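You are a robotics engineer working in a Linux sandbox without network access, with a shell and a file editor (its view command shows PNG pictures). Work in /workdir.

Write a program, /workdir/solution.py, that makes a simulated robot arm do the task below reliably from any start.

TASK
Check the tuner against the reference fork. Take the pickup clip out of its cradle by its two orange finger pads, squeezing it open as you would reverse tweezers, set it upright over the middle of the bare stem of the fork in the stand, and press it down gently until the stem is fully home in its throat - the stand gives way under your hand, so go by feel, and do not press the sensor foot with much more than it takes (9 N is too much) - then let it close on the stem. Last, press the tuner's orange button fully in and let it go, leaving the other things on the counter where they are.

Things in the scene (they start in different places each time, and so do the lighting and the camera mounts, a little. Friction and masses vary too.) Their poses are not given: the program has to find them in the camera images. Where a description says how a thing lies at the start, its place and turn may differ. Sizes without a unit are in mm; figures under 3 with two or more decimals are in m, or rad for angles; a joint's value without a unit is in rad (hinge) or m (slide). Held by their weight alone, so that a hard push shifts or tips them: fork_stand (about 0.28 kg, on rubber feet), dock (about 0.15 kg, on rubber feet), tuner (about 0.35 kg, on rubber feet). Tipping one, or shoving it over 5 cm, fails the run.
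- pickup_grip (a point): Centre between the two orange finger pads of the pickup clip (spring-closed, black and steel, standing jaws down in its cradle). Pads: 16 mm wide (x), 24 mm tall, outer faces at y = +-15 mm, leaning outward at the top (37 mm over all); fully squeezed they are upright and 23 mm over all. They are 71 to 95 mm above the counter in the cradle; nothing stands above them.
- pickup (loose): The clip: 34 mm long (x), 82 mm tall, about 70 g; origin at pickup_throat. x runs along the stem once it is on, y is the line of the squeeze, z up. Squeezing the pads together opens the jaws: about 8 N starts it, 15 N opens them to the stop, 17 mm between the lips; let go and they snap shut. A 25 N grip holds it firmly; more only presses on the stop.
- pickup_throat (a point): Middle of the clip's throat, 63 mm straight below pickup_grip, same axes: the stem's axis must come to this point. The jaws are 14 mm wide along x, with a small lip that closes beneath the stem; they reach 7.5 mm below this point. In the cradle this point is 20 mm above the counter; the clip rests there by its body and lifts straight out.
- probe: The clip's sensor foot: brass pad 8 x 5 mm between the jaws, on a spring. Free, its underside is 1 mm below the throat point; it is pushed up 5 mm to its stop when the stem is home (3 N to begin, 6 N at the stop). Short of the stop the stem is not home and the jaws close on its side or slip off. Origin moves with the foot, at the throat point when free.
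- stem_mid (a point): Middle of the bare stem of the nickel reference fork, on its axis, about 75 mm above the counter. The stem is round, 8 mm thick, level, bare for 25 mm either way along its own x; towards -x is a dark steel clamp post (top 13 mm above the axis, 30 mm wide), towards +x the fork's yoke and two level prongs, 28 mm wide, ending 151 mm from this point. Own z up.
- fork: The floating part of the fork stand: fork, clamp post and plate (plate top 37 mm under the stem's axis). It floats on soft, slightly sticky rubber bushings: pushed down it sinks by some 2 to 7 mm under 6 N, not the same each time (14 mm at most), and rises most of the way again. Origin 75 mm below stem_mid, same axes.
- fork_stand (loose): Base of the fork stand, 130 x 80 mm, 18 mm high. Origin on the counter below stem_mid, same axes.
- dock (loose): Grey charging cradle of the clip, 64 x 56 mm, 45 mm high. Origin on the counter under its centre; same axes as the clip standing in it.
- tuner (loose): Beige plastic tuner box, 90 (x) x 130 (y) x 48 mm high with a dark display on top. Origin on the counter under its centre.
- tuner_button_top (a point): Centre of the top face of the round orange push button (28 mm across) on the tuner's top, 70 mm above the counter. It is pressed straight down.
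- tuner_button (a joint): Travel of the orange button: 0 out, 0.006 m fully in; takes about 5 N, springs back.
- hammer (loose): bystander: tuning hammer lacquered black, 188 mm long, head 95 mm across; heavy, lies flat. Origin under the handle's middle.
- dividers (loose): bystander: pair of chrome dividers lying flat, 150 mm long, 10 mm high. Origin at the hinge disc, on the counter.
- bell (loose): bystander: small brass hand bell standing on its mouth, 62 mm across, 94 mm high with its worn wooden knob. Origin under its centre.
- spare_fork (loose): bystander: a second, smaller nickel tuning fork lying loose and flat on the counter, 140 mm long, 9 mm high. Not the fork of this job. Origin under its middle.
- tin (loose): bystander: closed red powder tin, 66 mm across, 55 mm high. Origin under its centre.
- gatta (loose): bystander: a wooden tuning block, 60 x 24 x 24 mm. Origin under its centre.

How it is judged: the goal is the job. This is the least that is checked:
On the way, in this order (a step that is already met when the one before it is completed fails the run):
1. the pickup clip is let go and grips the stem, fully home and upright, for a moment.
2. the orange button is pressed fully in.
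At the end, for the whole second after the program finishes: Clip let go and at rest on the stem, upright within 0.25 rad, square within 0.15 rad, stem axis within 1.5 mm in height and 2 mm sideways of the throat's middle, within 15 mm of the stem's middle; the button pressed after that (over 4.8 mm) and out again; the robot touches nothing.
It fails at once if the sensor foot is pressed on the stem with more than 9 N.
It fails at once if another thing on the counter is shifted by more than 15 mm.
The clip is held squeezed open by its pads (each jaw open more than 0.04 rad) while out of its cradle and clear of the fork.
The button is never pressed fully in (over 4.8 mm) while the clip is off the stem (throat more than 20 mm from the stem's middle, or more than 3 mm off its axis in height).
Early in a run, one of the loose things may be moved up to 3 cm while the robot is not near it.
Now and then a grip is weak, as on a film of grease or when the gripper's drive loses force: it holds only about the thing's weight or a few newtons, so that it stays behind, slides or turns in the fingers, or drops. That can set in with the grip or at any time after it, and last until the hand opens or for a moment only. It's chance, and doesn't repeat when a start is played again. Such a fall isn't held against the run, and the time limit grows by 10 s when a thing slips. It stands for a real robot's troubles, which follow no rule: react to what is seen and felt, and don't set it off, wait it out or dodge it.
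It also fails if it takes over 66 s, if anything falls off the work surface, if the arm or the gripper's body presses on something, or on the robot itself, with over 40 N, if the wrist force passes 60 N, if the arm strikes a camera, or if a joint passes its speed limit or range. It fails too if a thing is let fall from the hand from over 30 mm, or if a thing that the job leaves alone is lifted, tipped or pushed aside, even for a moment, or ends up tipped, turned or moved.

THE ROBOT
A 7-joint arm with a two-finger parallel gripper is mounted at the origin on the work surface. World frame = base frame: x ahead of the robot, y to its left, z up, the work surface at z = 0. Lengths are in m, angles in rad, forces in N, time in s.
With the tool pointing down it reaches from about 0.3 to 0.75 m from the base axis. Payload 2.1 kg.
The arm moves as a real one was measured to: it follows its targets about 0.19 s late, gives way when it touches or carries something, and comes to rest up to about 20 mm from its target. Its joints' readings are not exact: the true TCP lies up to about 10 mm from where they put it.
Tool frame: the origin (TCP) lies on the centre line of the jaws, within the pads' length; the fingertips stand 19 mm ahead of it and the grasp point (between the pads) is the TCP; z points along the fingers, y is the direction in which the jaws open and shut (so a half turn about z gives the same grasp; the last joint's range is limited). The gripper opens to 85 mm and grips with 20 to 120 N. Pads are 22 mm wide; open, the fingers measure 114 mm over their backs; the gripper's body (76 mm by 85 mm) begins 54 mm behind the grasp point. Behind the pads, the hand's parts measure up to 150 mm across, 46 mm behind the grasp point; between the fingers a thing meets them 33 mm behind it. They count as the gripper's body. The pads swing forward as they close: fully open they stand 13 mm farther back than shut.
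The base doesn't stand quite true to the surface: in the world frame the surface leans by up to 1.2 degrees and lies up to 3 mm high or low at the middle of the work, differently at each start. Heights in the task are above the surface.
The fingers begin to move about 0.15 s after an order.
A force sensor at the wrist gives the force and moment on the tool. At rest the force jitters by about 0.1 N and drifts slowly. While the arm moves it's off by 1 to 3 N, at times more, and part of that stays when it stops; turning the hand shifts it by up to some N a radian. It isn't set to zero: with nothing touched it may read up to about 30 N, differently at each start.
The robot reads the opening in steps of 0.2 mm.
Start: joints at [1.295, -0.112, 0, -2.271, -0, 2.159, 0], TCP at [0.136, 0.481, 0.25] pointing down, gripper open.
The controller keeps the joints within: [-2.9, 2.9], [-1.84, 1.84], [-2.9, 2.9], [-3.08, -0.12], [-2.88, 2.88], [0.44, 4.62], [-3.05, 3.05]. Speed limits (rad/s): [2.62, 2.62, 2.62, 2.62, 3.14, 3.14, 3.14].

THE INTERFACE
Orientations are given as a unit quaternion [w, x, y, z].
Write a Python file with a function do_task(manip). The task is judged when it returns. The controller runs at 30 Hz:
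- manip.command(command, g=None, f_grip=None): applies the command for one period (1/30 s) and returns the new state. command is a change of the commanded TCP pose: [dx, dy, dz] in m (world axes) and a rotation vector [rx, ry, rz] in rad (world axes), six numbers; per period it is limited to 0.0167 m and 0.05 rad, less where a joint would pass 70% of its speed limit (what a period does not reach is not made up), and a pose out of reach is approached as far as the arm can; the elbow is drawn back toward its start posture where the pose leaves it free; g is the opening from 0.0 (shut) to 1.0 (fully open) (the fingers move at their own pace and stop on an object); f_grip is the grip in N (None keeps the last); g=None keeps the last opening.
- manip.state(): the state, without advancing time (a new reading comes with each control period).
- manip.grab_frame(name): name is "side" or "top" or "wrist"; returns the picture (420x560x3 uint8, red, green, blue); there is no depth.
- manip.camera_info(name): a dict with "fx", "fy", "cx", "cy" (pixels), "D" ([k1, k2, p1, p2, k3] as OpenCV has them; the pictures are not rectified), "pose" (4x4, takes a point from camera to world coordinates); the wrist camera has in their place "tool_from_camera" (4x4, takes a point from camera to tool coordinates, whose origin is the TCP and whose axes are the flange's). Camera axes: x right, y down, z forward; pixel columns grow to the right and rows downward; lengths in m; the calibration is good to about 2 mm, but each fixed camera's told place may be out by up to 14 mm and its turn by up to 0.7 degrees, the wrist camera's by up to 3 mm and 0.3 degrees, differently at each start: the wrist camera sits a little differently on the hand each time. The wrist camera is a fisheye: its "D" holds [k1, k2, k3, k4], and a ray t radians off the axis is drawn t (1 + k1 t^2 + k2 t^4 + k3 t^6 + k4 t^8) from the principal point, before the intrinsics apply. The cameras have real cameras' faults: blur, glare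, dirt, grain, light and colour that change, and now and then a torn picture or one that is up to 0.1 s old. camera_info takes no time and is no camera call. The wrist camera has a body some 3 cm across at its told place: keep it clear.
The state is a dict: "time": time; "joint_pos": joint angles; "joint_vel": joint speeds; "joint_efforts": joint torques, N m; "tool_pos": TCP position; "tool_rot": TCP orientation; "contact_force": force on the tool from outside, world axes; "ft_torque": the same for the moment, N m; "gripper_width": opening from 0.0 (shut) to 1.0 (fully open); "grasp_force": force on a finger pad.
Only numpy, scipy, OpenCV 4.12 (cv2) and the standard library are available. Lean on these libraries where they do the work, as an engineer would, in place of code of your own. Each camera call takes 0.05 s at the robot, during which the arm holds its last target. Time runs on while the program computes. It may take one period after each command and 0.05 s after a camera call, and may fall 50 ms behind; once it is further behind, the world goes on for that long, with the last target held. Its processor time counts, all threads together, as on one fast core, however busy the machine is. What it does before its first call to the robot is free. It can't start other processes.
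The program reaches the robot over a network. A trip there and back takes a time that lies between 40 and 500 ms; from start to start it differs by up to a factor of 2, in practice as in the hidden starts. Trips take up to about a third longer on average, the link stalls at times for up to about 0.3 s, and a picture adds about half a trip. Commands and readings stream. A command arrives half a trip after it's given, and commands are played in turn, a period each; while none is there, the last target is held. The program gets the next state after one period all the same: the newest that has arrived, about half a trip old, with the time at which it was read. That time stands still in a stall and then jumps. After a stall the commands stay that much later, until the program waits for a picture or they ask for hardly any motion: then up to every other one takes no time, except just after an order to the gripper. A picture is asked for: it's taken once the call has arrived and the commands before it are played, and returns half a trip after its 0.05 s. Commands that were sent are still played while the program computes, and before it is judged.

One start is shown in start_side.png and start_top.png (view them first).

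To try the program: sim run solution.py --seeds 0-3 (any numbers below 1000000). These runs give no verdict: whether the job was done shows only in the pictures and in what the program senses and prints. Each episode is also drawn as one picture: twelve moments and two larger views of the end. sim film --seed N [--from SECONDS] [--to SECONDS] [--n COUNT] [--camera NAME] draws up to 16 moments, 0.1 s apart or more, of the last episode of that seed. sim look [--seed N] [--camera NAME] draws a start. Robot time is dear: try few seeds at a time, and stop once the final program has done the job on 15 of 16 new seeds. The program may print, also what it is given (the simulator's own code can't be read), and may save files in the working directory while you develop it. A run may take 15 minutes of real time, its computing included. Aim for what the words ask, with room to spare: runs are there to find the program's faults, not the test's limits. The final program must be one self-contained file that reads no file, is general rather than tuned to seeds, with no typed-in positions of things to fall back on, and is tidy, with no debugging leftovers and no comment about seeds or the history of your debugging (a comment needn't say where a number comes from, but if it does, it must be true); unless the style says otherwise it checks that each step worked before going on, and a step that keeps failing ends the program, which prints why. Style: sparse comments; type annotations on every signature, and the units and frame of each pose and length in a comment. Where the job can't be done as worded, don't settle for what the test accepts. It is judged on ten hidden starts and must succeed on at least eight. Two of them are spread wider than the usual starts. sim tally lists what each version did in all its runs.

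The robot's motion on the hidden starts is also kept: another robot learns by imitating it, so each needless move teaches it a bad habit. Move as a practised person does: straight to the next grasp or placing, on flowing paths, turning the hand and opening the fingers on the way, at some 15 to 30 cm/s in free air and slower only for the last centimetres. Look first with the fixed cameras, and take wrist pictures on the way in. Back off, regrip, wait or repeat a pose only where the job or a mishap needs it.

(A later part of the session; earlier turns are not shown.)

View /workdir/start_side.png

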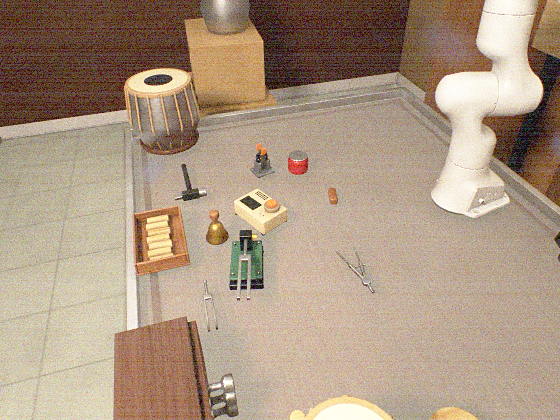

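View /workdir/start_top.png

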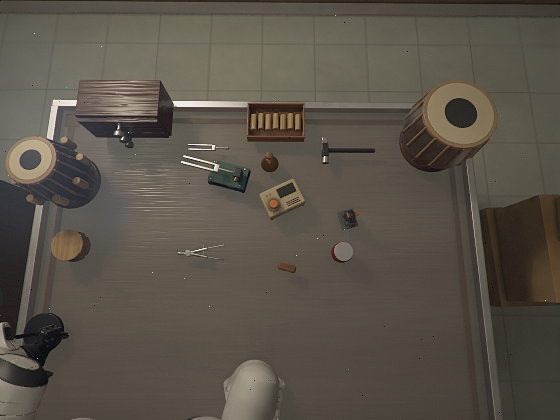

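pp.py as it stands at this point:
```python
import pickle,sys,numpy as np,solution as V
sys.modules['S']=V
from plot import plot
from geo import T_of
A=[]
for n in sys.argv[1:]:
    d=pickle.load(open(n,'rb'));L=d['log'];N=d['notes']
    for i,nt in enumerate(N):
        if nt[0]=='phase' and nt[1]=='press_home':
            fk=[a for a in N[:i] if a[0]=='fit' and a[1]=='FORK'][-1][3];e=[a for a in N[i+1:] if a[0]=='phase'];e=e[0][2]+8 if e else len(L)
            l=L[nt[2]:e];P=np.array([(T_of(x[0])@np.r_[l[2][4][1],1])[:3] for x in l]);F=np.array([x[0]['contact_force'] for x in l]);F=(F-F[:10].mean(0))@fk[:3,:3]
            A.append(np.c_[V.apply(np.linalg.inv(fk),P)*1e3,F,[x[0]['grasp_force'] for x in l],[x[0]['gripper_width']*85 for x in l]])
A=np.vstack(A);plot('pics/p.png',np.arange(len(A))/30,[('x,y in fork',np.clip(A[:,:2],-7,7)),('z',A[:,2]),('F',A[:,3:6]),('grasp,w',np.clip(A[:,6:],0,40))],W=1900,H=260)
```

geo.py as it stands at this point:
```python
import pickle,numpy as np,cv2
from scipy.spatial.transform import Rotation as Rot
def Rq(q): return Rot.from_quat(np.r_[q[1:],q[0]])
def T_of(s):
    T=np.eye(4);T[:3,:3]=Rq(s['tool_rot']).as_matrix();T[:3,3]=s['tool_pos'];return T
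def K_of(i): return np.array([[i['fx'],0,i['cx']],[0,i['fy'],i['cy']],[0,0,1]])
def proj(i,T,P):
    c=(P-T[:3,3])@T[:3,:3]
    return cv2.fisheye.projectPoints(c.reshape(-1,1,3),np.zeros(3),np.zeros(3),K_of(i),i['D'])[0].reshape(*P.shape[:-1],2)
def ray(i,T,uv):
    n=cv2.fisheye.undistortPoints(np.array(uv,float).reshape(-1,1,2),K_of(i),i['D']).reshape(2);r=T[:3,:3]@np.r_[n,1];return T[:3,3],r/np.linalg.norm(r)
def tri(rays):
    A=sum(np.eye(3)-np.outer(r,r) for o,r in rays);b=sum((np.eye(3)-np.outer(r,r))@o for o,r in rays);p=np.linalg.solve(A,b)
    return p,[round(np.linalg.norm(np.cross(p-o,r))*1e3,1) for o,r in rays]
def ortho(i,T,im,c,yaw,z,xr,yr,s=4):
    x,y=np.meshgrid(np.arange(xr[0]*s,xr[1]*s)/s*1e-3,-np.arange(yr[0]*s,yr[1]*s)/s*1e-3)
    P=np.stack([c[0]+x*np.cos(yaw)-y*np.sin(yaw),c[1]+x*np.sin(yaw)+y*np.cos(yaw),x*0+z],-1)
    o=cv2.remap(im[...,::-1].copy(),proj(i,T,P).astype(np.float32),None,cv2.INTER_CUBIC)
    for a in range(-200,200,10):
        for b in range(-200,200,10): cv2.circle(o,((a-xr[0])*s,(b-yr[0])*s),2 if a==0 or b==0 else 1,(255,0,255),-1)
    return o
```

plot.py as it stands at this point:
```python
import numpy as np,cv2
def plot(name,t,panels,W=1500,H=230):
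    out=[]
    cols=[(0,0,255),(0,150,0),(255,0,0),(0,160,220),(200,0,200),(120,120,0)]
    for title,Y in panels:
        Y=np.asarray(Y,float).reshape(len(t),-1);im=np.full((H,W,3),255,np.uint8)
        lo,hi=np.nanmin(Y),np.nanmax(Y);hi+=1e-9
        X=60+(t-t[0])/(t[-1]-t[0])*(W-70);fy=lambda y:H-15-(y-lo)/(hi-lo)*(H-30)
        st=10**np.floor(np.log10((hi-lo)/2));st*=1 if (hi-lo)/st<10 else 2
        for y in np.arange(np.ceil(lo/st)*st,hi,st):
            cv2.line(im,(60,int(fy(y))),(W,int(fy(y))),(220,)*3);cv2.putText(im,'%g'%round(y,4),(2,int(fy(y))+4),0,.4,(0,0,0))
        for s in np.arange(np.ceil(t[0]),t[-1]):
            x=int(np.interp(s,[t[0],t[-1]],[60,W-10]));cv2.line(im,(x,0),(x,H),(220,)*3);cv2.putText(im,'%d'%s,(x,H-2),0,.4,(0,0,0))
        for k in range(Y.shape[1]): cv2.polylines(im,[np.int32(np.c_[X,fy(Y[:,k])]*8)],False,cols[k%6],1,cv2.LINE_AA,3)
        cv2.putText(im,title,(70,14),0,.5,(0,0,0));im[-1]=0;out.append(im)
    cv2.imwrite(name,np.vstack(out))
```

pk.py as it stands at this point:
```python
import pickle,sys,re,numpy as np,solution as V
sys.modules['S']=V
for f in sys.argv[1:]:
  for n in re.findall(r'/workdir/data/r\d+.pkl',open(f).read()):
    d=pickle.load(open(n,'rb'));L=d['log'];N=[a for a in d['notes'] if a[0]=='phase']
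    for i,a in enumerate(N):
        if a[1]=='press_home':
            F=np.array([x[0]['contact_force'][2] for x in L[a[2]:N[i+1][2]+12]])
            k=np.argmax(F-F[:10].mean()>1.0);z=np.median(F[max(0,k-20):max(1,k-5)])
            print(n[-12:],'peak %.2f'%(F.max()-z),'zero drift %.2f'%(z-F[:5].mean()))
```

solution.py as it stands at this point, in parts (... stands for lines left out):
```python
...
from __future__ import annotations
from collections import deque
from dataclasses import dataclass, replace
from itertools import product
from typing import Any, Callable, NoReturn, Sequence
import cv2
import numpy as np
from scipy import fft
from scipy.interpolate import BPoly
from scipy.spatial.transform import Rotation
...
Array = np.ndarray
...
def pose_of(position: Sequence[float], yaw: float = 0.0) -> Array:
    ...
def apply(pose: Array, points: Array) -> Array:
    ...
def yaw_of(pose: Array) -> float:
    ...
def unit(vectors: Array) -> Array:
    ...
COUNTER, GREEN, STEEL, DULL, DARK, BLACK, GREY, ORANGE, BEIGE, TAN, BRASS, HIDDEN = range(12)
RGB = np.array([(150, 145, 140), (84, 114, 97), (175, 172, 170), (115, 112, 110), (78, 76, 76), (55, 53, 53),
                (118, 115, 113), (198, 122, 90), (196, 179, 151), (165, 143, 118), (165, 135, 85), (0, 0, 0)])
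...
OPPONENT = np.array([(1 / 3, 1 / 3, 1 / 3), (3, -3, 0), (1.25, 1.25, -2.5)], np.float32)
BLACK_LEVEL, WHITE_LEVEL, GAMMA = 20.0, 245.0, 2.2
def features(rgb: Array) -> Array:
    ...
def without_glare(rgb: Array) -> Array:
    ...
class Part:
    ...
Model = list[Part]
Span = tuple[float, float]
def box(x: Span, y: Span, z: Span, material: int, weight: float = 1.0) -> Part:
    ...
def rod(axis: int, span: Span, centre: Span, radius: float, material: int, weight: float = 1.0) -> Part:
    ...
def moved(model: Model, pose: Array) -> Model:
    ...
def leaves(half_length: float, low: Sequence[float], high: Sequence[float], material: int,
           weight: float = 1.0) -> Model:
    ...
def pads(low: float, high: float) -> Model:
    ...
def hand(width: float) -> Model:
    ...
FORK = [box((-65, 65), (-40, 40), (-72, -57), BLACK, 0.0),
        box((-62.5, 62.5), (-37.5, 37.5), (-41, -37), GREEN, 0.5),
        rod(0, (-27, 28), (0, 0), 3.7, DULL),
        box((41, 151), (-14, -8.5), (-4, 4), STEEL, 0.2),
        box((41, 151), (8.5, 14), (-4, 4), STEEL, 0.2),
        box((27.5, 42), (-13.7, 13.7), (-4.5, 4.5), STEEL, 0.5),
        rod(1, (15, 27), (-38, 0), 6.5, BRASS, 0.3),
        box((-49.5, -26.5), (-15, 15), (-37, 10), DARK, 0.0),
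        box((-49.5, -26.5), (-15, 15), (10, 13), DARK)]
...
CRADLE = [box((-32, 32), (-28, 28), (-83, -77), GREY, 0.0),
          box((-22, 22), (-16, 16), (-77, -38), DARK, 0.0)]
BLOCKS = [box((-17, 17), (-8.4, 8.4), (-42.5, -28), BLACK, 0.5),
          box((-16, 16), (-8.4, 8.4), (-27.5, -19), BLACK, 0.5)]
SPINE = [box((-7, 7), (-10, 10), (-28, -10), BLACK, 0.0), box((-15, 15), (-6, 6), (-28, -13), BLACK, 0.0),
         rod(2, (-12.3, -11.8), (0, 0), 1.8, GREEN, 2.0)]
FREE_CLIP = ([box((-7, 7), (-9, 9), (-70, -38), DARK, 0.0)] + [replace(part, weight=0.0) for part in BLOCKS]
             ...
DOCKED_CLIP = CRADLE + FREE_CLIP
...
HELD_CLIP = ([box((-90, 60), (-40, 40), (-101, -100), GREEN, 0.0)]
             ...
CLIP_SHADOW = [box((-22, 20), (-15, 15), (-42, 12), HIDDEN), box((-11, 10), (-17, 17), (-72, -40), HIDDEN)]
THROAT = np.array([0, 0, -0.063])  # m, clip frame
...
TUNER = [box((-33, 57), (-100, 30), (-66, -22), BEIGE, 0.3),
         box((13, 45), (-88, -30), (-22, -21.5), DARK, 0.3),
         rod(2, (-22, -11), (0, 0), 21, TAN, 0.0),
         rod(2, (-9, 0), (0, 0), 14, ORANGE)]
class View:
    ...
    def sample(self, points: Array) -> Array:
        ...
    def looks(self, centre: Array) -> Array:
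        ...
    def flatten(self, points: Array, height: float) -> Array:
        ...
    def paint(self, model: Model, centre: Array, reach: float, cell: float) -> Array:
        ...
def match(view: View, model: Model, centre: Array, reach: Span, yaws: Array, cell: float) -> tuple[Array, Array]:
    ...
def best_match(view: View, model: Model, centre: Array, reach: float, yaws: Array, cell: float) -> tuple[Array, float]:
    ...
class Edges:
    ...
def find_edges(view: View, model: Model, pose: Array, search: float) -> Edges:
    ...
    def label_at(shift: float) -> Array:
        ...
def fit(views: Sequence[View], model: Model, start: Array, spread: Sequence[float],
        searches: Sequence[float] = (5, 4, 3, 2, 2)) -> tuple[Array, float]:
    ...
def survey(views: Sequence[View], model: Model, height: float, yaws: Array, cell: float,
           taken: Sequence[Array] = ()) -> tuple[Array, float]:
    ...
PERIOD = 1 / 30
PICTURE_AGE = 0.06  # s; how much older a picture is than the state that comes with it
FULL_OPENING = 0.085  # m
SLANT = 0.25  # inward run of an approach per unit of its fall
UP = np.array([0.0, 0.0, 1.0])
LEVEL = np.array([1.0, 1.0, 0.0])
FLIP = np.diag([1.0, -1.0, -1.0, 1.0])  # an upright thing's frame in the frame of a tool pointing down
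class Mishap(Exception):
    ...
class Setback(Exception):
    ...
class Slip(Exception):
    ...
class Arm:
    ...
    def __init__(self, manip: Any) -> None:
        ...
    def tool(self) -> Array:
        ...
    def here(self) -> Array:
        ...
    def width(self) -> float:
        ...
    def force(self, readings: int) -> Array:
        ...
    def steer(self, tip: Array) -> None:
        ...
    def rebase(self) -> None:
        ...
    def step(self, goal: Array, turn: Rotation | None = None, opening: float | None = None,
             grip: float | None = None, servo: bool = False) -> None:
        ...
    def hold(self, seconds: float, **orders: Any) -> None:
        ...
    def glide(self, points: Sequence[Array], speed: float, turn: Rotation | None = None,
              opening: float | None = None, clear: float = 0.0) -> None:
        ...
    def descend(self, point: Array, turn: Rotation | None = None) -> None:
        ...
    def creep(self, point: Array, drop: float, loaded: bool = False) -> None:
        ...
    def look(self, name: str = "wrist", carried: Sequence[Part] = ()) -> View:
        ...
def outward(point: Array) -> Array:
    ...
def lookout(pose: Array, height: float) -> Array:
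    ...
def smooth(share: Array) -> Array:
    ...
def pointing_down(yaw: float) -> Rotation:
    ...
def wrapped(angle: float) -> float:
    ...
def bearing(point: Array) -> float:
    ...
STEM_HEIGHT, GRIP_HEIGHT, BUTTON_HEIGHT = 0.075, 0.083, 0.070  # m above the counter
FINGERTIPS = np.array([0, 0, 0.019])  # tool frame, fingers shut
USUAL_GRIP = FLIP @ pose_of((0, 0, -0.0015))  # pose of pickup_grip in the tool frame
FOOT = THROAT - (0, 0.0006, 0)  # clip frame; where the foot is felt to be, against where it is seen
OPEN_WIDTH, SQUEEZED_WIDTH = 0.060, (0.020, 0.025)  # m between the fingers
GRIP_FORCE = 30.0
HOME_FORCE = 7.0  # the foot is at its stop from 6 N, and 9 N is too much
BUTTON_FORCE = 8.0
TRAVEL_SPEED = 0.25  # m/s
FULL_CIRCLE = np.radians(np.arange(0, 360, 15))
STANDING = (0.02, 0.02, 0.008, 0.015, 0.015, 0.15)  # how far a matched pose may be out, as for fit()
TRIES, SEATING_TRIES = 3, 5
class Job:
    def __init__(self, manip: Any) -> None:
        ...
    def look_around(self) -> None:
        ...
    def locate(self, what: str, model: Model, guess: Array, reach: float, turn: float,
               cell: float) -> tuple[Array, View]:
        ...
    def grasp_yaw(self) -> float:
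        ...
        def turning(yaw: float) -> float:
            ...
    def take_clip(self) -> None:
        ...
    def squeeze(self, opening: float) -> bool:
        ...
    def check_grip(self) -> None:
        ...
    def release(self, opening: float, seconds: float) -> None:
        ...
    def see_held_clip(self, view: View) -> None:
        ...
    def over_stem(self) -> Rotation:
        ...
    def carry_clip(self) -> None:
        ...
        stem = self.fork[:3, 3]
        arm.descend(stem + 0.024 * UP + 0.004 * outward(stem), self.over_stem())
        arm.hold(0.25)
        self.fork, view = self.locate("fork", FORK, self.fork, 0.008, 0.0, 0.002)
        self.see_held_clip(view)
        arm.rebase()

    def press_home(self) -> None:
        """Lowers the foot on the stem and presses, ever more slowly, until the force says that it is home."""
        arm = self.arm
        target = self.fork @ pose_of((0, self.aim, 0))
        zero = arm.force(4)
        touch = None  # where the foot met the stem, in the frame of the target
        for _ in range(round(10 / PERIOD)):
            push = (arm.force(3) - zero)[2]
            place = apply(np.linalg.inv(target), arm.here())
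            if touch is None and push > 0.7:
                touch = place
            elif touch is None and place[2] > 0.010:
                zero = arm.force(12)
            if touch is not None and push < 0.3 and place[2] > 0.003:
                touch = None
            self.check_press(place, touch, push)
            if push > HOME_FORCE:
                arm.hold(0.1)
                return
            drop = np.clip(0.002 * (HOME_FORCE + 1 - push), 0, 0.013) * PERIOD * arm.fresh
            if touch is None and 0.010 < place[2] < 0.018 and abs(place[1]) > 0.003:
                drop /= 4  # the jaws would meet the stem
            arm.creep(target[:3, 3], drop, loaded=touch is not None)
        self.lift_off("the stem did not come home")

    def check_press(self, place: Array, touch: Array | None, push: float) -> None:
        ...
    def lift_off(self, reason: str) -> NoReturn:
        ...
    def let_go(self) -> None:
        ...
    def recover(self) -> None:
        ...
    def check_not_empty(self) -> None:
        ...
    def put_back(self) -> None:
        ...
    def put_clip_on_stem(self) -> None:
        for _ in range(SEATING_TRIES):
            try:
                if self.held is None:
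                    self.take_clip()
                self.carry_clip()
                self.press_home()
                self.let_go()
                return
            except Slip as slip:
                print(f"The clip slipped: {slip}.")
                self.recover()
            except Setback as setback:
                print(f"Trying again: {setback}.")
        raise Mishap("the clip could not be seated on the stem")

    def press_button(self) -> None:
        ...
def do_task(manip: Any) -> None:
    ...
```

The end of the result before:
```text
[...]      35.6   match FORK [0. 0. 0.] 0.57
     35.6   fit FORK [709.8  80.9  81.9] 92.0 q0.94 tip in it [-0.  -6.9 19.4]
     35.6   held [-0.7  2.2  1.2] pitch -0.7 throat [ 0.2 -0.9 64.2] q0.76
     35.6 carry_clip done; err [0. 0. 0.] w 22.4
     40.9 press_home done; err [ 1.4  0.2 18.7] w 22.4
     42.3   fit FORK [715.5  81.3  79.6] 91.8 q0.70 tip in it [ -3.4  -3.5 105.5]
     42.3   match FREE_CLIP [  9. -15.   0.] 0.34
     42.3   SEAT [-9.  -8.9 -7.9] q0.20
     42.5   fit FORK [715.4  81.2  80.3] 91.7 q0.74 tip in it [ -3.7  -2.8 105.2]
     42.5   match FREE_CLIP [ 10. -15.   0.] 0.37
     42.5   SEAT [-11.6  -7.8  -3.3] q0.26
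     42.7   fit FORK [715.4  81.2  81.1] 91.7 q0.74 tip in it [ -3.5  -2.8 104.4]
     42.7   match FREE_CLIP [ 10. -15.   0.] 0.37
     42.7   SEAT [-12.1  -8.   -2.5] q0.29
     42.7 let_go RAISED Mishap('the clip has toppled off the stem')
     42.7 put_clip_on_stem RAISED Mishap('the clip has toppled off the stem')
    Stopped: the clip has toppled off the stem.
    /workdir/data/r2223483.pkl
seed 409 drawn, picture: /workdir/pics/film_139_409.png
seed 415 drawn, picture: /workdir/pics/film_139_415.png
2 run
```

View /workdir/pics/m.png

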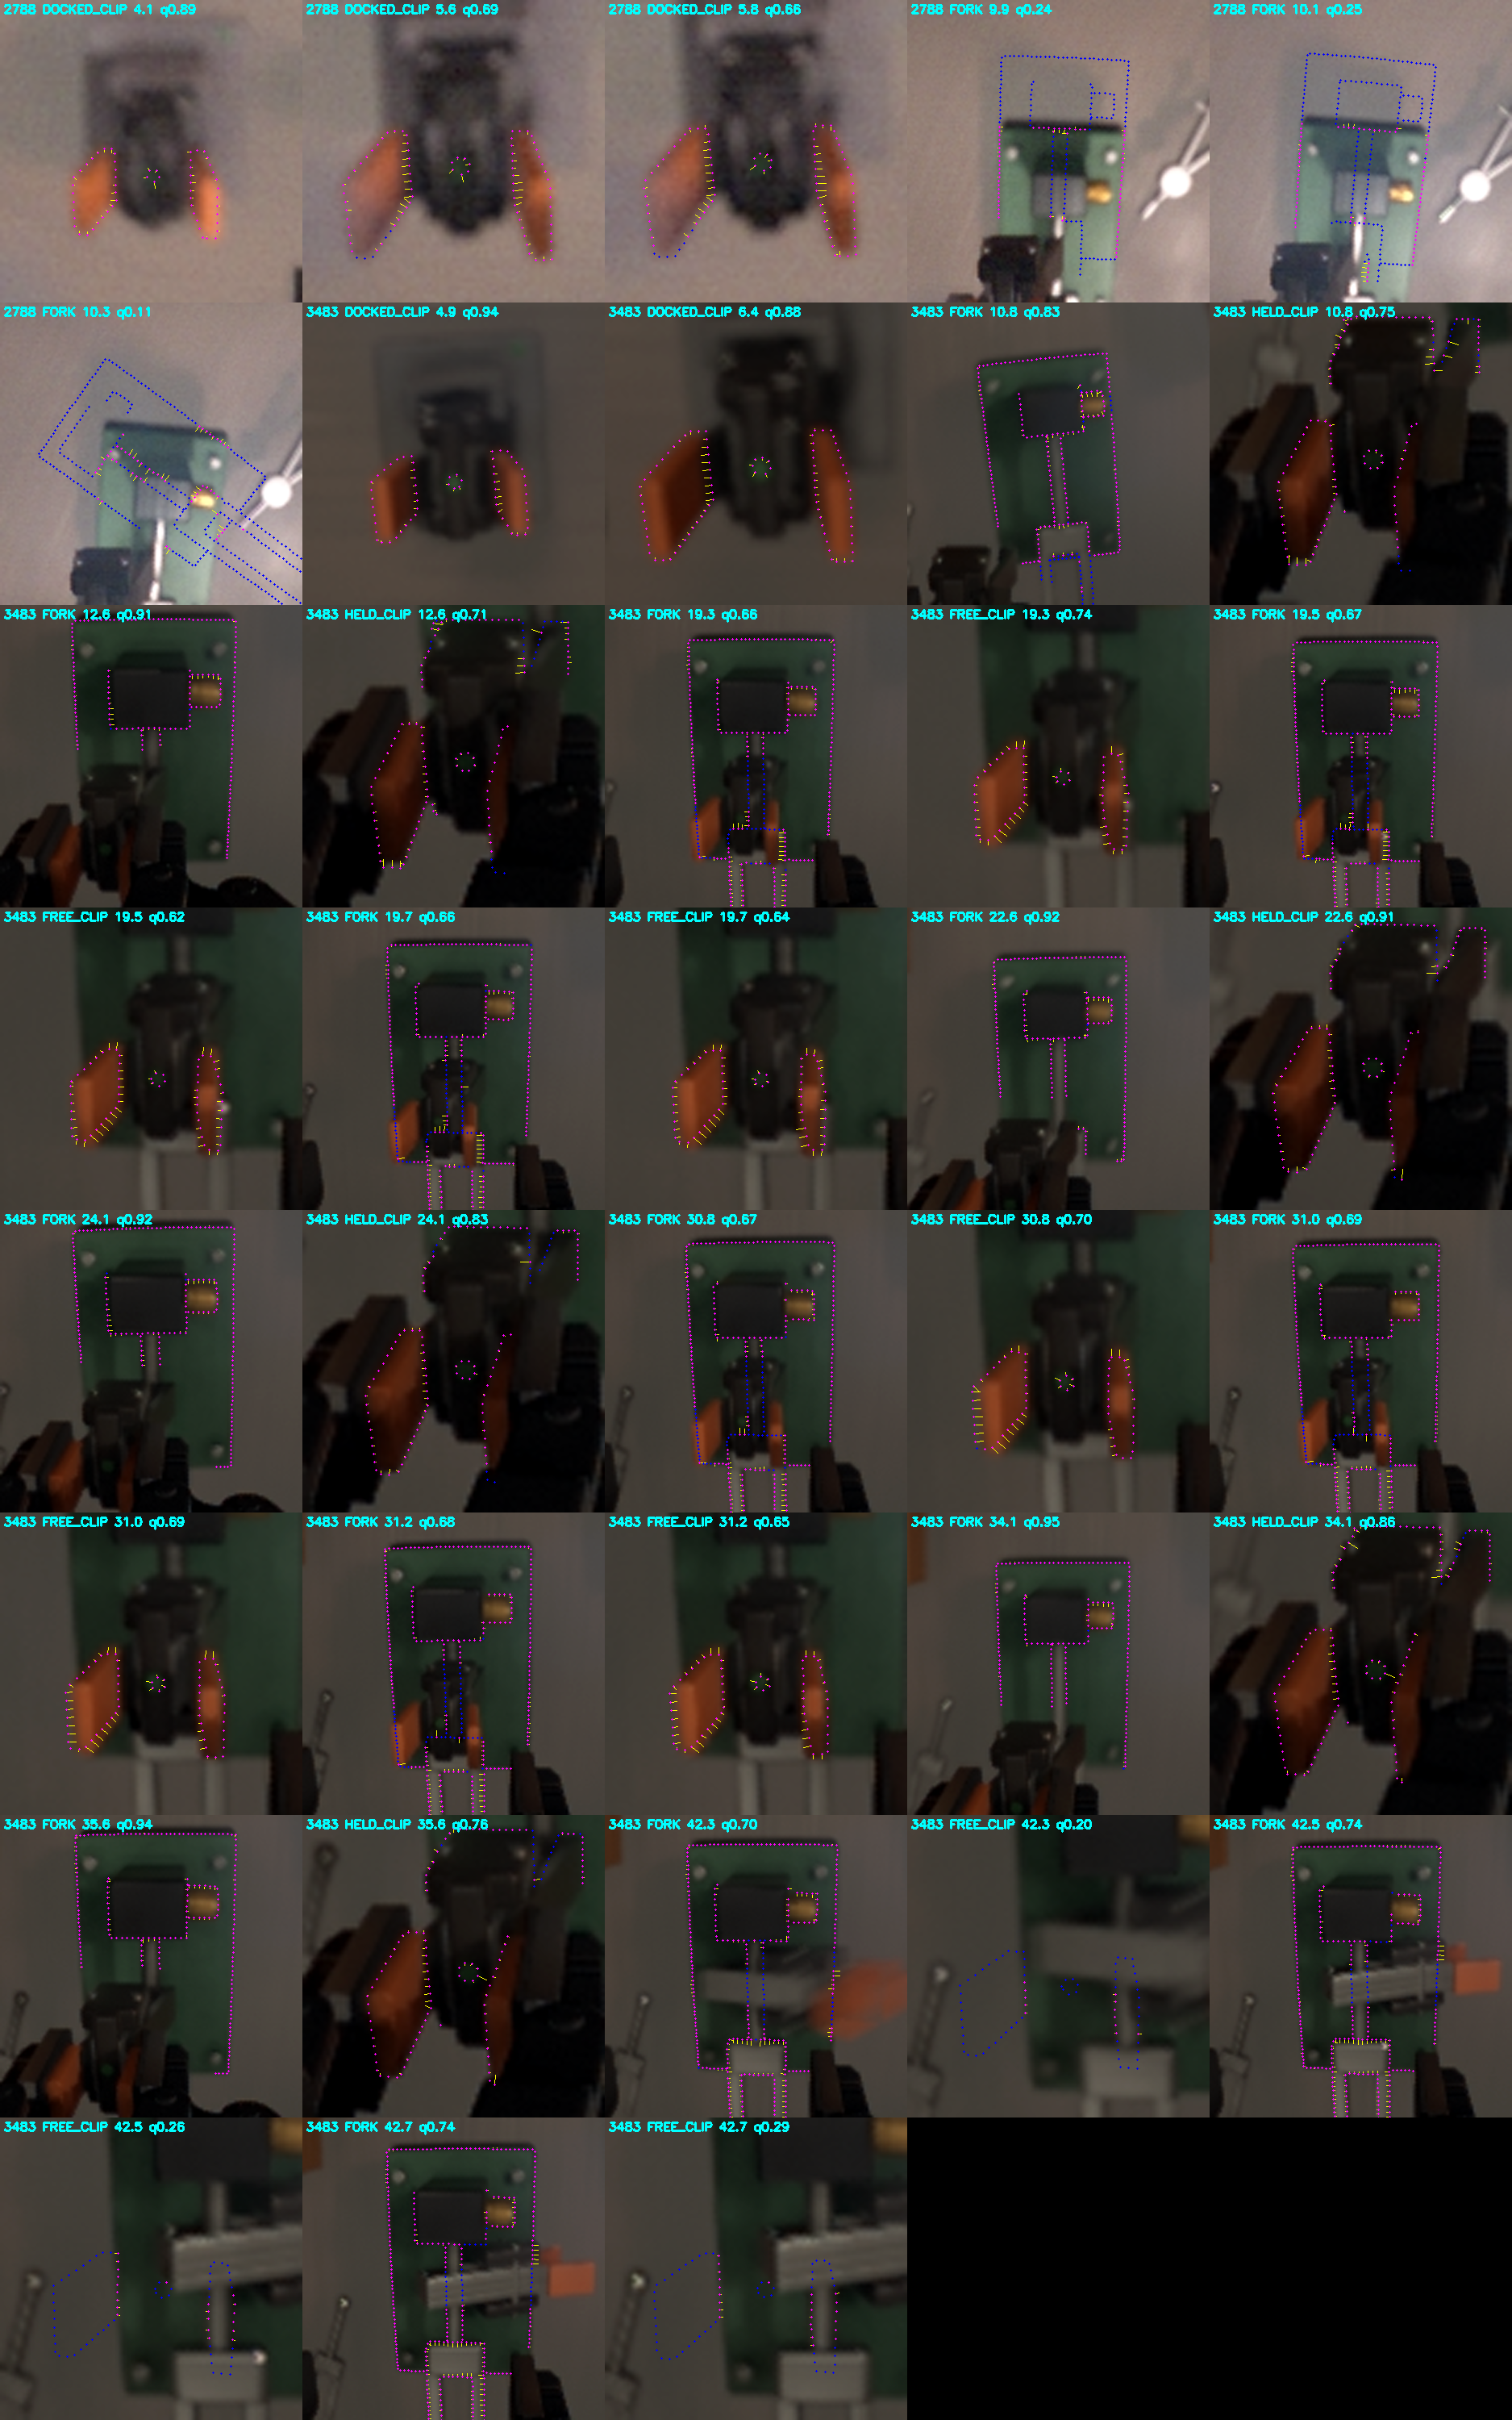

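```bash
cd /workdir && python3 pp.py data/r2223483.pkl; cat pl.py; cp pics/p.png pics/p1.png; python3 pl.py data/r2223483.pkl 10.5 19
```

View /workdir/pics/p1.png

View /workdir/pics/p.png

```text
import pickle,sys,numpy as np,cv2
from plot import plot
from geo import T_of
import solution;sys.modules["S"]=solution
d=pickle.load(open(sys.argv[1],'rb'));L=d['log'];t0,t1=map(float,sys.argv[2:4])
L=[l for l in L if t0<=l[0]['time']<=t1]
t=np.array([l[0]['time'] for l in L]);P=np.array([(T_of(l[0])@np.r_[l[4][1],1])[:3] for l in L]);G=np.array([l[4][0] for l in L]);F=np.array([l[0]['contact_force'] for l in L])
plot('pics/p.png',t,[('err xy',np.clip((P-G)[:,:2]*1e3,-8,8)),('trim',np.array([l[4][2] for l in L])*1e3),('z',np.c_[P[:,2],G[:,2]]*1e3),('F',F-F[0]),('w,grasp',[(l[0]['gripper_width']*85,l[0]['grasp_force']) for l in L])])
```

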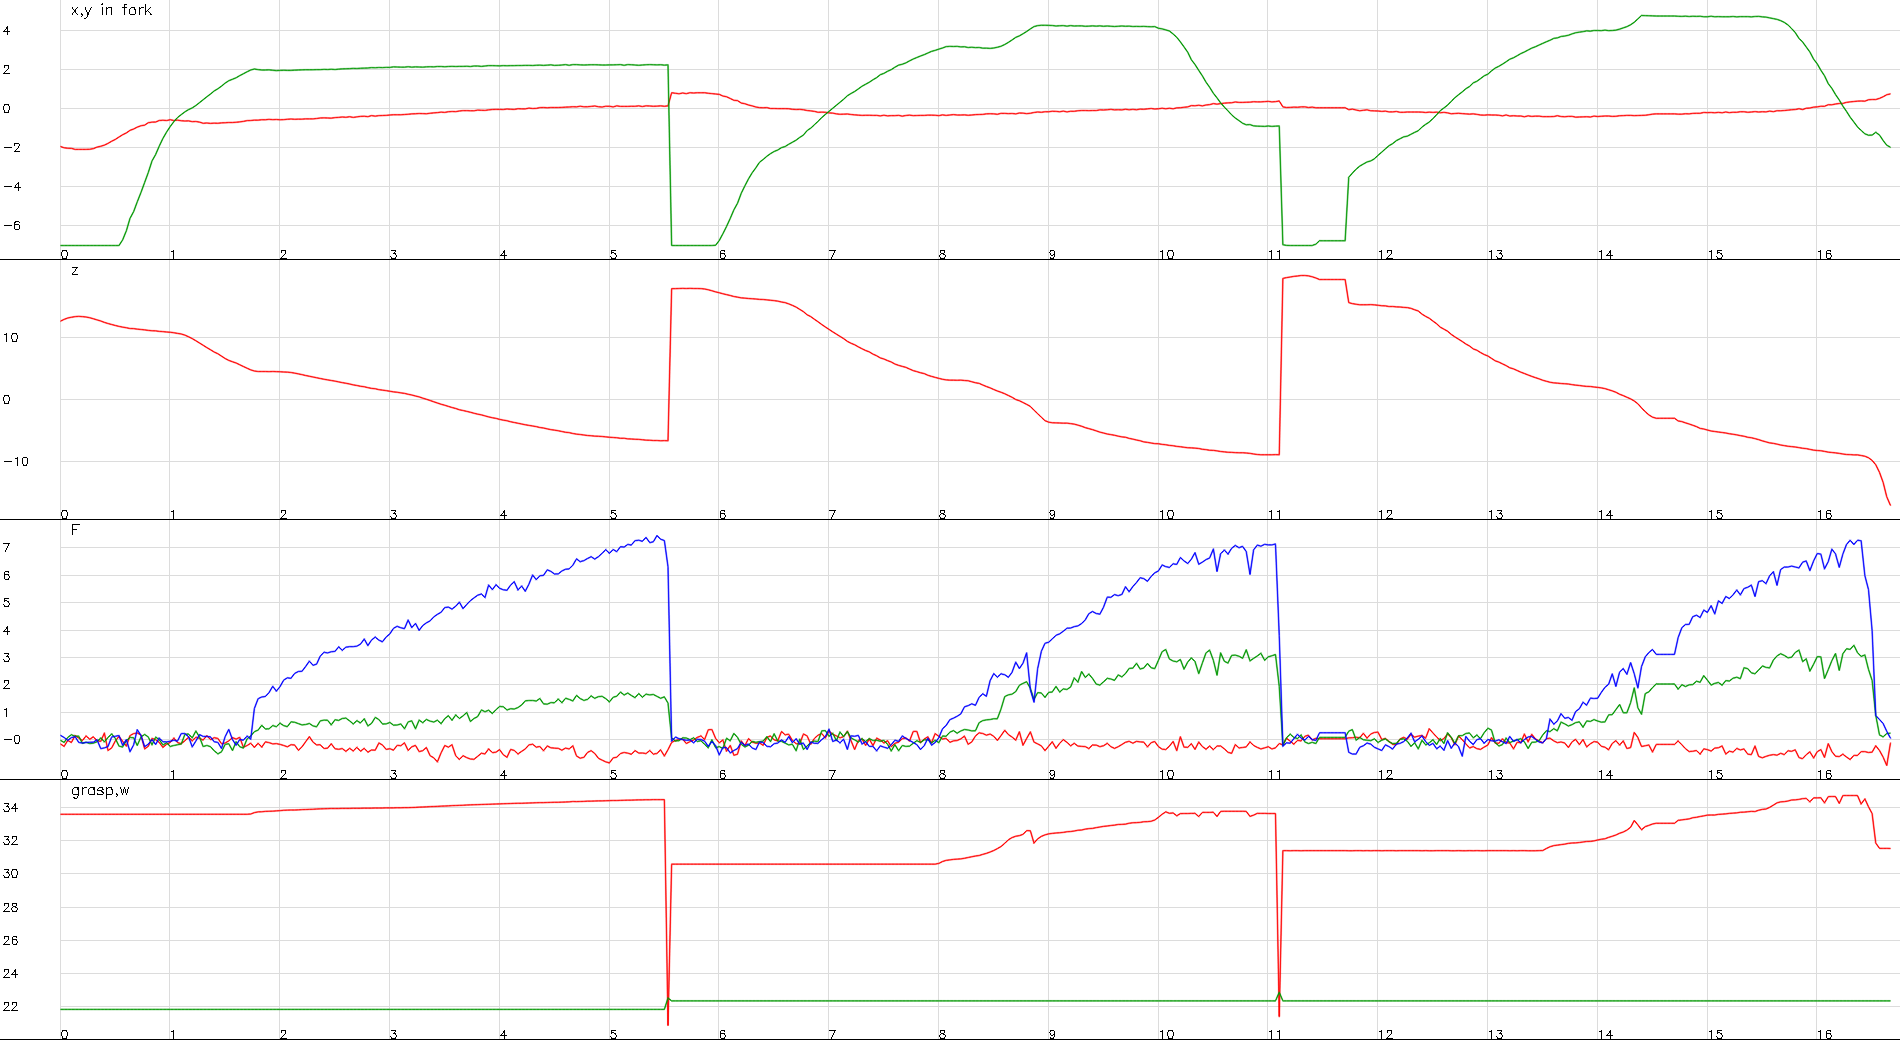

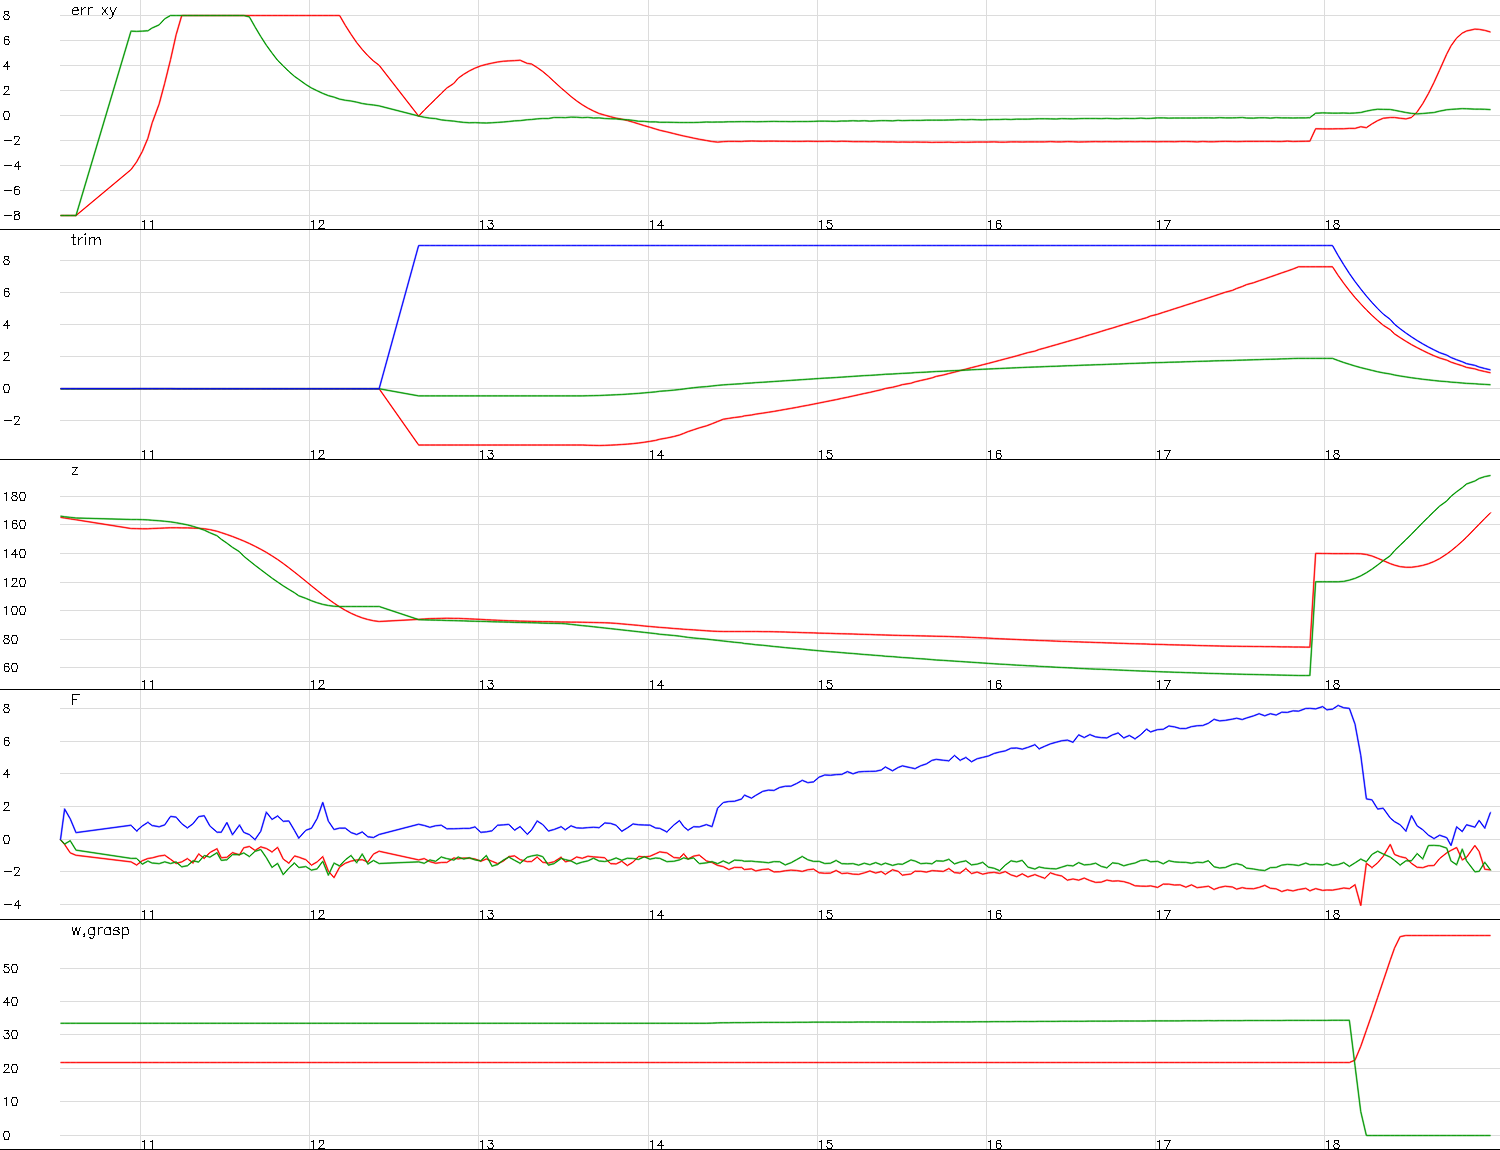

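```bash
cd /workdir && cat rec.py; cat > t19.py <<'EOF'
import pickle,sys,re,numpy as np,solution as V
sys.modules['S']=V
from geo import T_of
from plot import plot
np.set_printoptions(precision=1,suppress=True,linewidth=200)
A=[]
for f in sys.argv[1:]:
  for n in re.findall(r'/workdir/data/r\d+.pkl',open(f).read()):
    d=pickle.load(open(n,'rb'));L=d['log'];N=d['notes']
    for i,nt in enumerate(N):
        if nt[0]=='phase' and nt[1]=='press_home':
            fk=[a for a in N[:i] if a[0]=='fit' and a[1]=='FORK'][-1][3];e=[a for a in N[i+1:] if a[0]=='phase'];e=e[0][2] if e else len(L)
            B=20;l=L[nt[2]-B:e];tip=L[nt[2]+2][4][1];P=np.array([(T_of(x[0])@np.r_[tip,1])[:3] for x in l]);t=np.array([x[0]['time'] for x in l]);F=np.array([x[0]['contact_force'] for x in l]);F=(F-F[B:B+10].mean(0))@fk[:3,:3]
            Q=V.apply(np.linalg.inv(fk),P)*1e3;k=B+np.argmax(F[B:,2]>.8);tr=np.array([x[4][2] for x in l])@fk[:3,:3]*1e3
            C=np.array([x[4][0]+x[4][2] for x in l]);C=V.apply(np.linalg.inv(fk),C)*1e3
            v=(Q[B]-Q[B-1])/(t[B]-t[B-1]+1e-9)
            print(n[-11:-4],'r %.2f'%np.hypot(*fk[:2,3]),'oy %.1f'%(V.outward(fk[:3,3])@fk[:3,1]),'dt %.2f'%(t[B]-t[B-1]),'vy %5.1f'%v[1],'trim y %5.1f z %5.1f'%tuple(tr[B,1:]),'y',Q[[B,k,-1],1],'z0 %.0f'%Q[B,2],'T %.1f'%(t[k]-t[B]),'cmd y',C[[k,-1],1],'Fy %.1f'%F[-8:,1].mean())
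            A.append(np.c_[Q[:k+15,1],C[:k+15,1]])
A=np.clip(np.vstack(A),-12,12);h=len(A)//3
plot('pics/p.png',np.arange(h)/30,[('y,cmd',A[j*h:(j+1)*h]) for j in range(3)],W=1900,H=330)
EOF
python3 t19.py out_12-19.txt out_200-203.txt out_204-207.txt out_r.txt out_r2.txt out_r3.txt
```

View /workdir/pics/p.png

```text
import pickle,time,traceback,numpy as np
class Rec:
    def __init__(s,m): s.m=m;s.log=[];s.fr=[];s.notes=[];s.arm=None
    def state(s): return s.m.state()
    def camera_info(s,n): return s.m.camera_info(n)
    def command(s,c,g=None,f=None):
        r=s.m.command(c,g,f);a=s.arm
        s.log.append((r,np.array(c),g,f,None if a is None else (a.goal.copy(),a.tip.copy(),a.trim.copy())));return r
    def grab_frame(s,n):
        s0=s.m.state();im=s.m.grab_frame(n);s.fr.append((n,im,s0,s.m.state(),len(s.log)));return im
    def save(s,name): pickle.dump(dict(log=s.log,fr=s.fr,notes=s.notes,info={c:s.m.camera_info(c) for c in('top','side','wrist')}),open(name,'wb'))
2191087 r 0.66 oy -0.9 dt 0.22 vy  -3.3 trim y  -3.3 z   2.8 y [-2.3  0.5  0.2] z0 19 T 1.8 cmd y [-1.7  3.6] Fy -0.3
2191138 r 0.65 oy -0.9 dt 0.39 vy  -0.8 trim y  -1.2 z   3.9 y [-6.3  1.7  0.3] z0 21 T 1.9 cmd y [-1. -2.] Fy 1.4
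2191099 r 0.72 oy -1.0 dt 0.19 vy   0.5 trim y  -2.1 z   3.0 y [-3.7  0.9  0.4] z0 19 T 1.6 cmd y [-3.1  0.2] Fy 0.3
2191109 r 0.73 oy -0.7 dt 0.20 vy  -3.9 trim y  -4.0 z   5.1 y [-1.8 -1.1 -0. ] z0 16 T 1.4 cmd y [-0.3  7.9] Fy -1.0
2191529 r 0.67 oy -0.9 dt 0.28 vy  -2.0 trim y  -2.0 z   3.8 y [-4.4  0.5  0.9] z0 20 T 1.5 cmd y [-0.3 -0.9] Fy 0.8
2191501 r 0.63 oy -1.0 dt 0.20 vy  -1.5 trim y  -4.0 z   3.0 y [-2.4  0.4 -0.1] z0 19 T 1.5 cmd y [-3.8  2.9] Fy -0.3
2191536 r 0.55 oy -0.8 dt 0.22 vy  -0.6 trim y  -4.9 z   2.1 y [-0.5 -0.4 -0.1] z0 22 T 1.6 cmd y [-4.4  3.3] Fy -0.7
2191600 r 0.56 oy -0.6 dt 0.22 vy  -2.7 trim y  -5.0 z   2.4 y [ 0.  -0.3 -0.2] z0 20 T 1.8 cmd y [-3.5  3. ] Fy 0.0
2203561 r 0.64 oy -0.7 dt 0.21 vy  -3.0 trim y  -4.1 z   3.0 y [-0.8 -0.6 -0. ] z0 21 T 1.6 cmd y [-2.3  5.5] Fy -1.0
2203589 r 0.55 oy -1.0 dt 0.25 vy  -1.1 trim y  -4.4 z   1.8 y [-2.9 -0.  -0.6] z0 22 T 1.7 cmd y [-4.2  6. ] Fy -1.0
2203564 r 0.58 oy -1.0 dt 0.23 vy  -0.7 trim y  -3.8 z   2.6 y [-0.4 -0.1 -0.4] z0 21 T 1.7 cmd y [-4.   4.5] Fy -0.8
2203609 r 0.64 oy -0.8 dt 0.27 vy  -1.4 trim y  -3.4 z   2.9 y [-2.2  0.5  0.3] z0 21 T 1.7 cmd y [-1.8  2.5] Fy -0.2
2204559 r 0.54 oy -0.9 dt 0.21 vy  -1.1 trim y  -4.6 z   2.0 y [-1.5 -0.2 -0.2] z0 23 T 1.8 cmd y [-4.6  2.4] Fy -0.3
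2204533 r 0.68 oy -0.9 dt 0.26 vy  -2.7 trim y  -3.0 z   4.4 y [-2.3 -1.1 -0.3] z0 18 T 1.2 cmd y [-0.3  8.1] Fy -0.9
2204560 r 0.70 oy -0.9 dt 0.20 vy  -1.6 trim y  -2.5 z   3.1 y [-4.1 -1.2  0.5] z0 17 T 1.7 cmd y [ 2.7 11.8] Fy -1.6
2204561 r 0.54 oy -1.0 dt 0.20 vy  -2.0 trim y  -4.1 z   2.2 y [-1.6 -0.1 -0.4] z0 21 T 1.5 cmd y [-4.1  4.8] Fy -0.6
2210610 r 0.73 oy -1.0 dt 0.18 vy   0.9 trim y  -6.7 z   4.7 y [ 1.  -0.1 -2.1] z0 21 T 1.5 cmd y [-8.5 -4.7] Fy 0.4
2210610 r 0.73 oy -1.0 dt 0.20 vy   3.8 trim y   3.4 z   9.6 y [-10.9   2.9   3.1] z0 18 T 2.0 cmd y [ 2.8 -5.7] Fy 1.0
2210353 r 0.47 oy -0.9 dt 0.30 vy  -1.1 trim y  -3.7 z   1.1 y [-0.2 -0.3 -0.4] z0 24 T 2.1 cmd y [-3.4  7.3] Fy -1.1
2217105 r 0.64 oy -1.0 dt 0.26 vy   0.1 trim y  -3.1 z   3.5 y [-1.6  0.6 -0.2] z0 21 T 1.7 cmd y [-4.   2.6] Fy -0.6
2223483 r 0.70 oy -1.0 dt 0.23 vy   2.2 trim y   3.3 z   9.1 y [-10.7   2.    2.2] z0 13 T 1.8 cmd y [ 1.9 -7.3] Fy 1.6
2223483 r 0.70 oy -1.0 dt 0.23 vy  -1.2 trim y   1.2 z   8.4 y [-7.5  3.2 -0.8] z0 18 T 2.6 cmd y [ -1.6 -13.8] Fy 3.0
2223483 r 0.71 oy -1.0 dt 0.23 vy  -1.1 trim y   1.9 z   9.2 y [-7.   3.7 -1.1] z0 20 T 2.5 cmd y [ -0.9 -14.1] Fy 3.1
```

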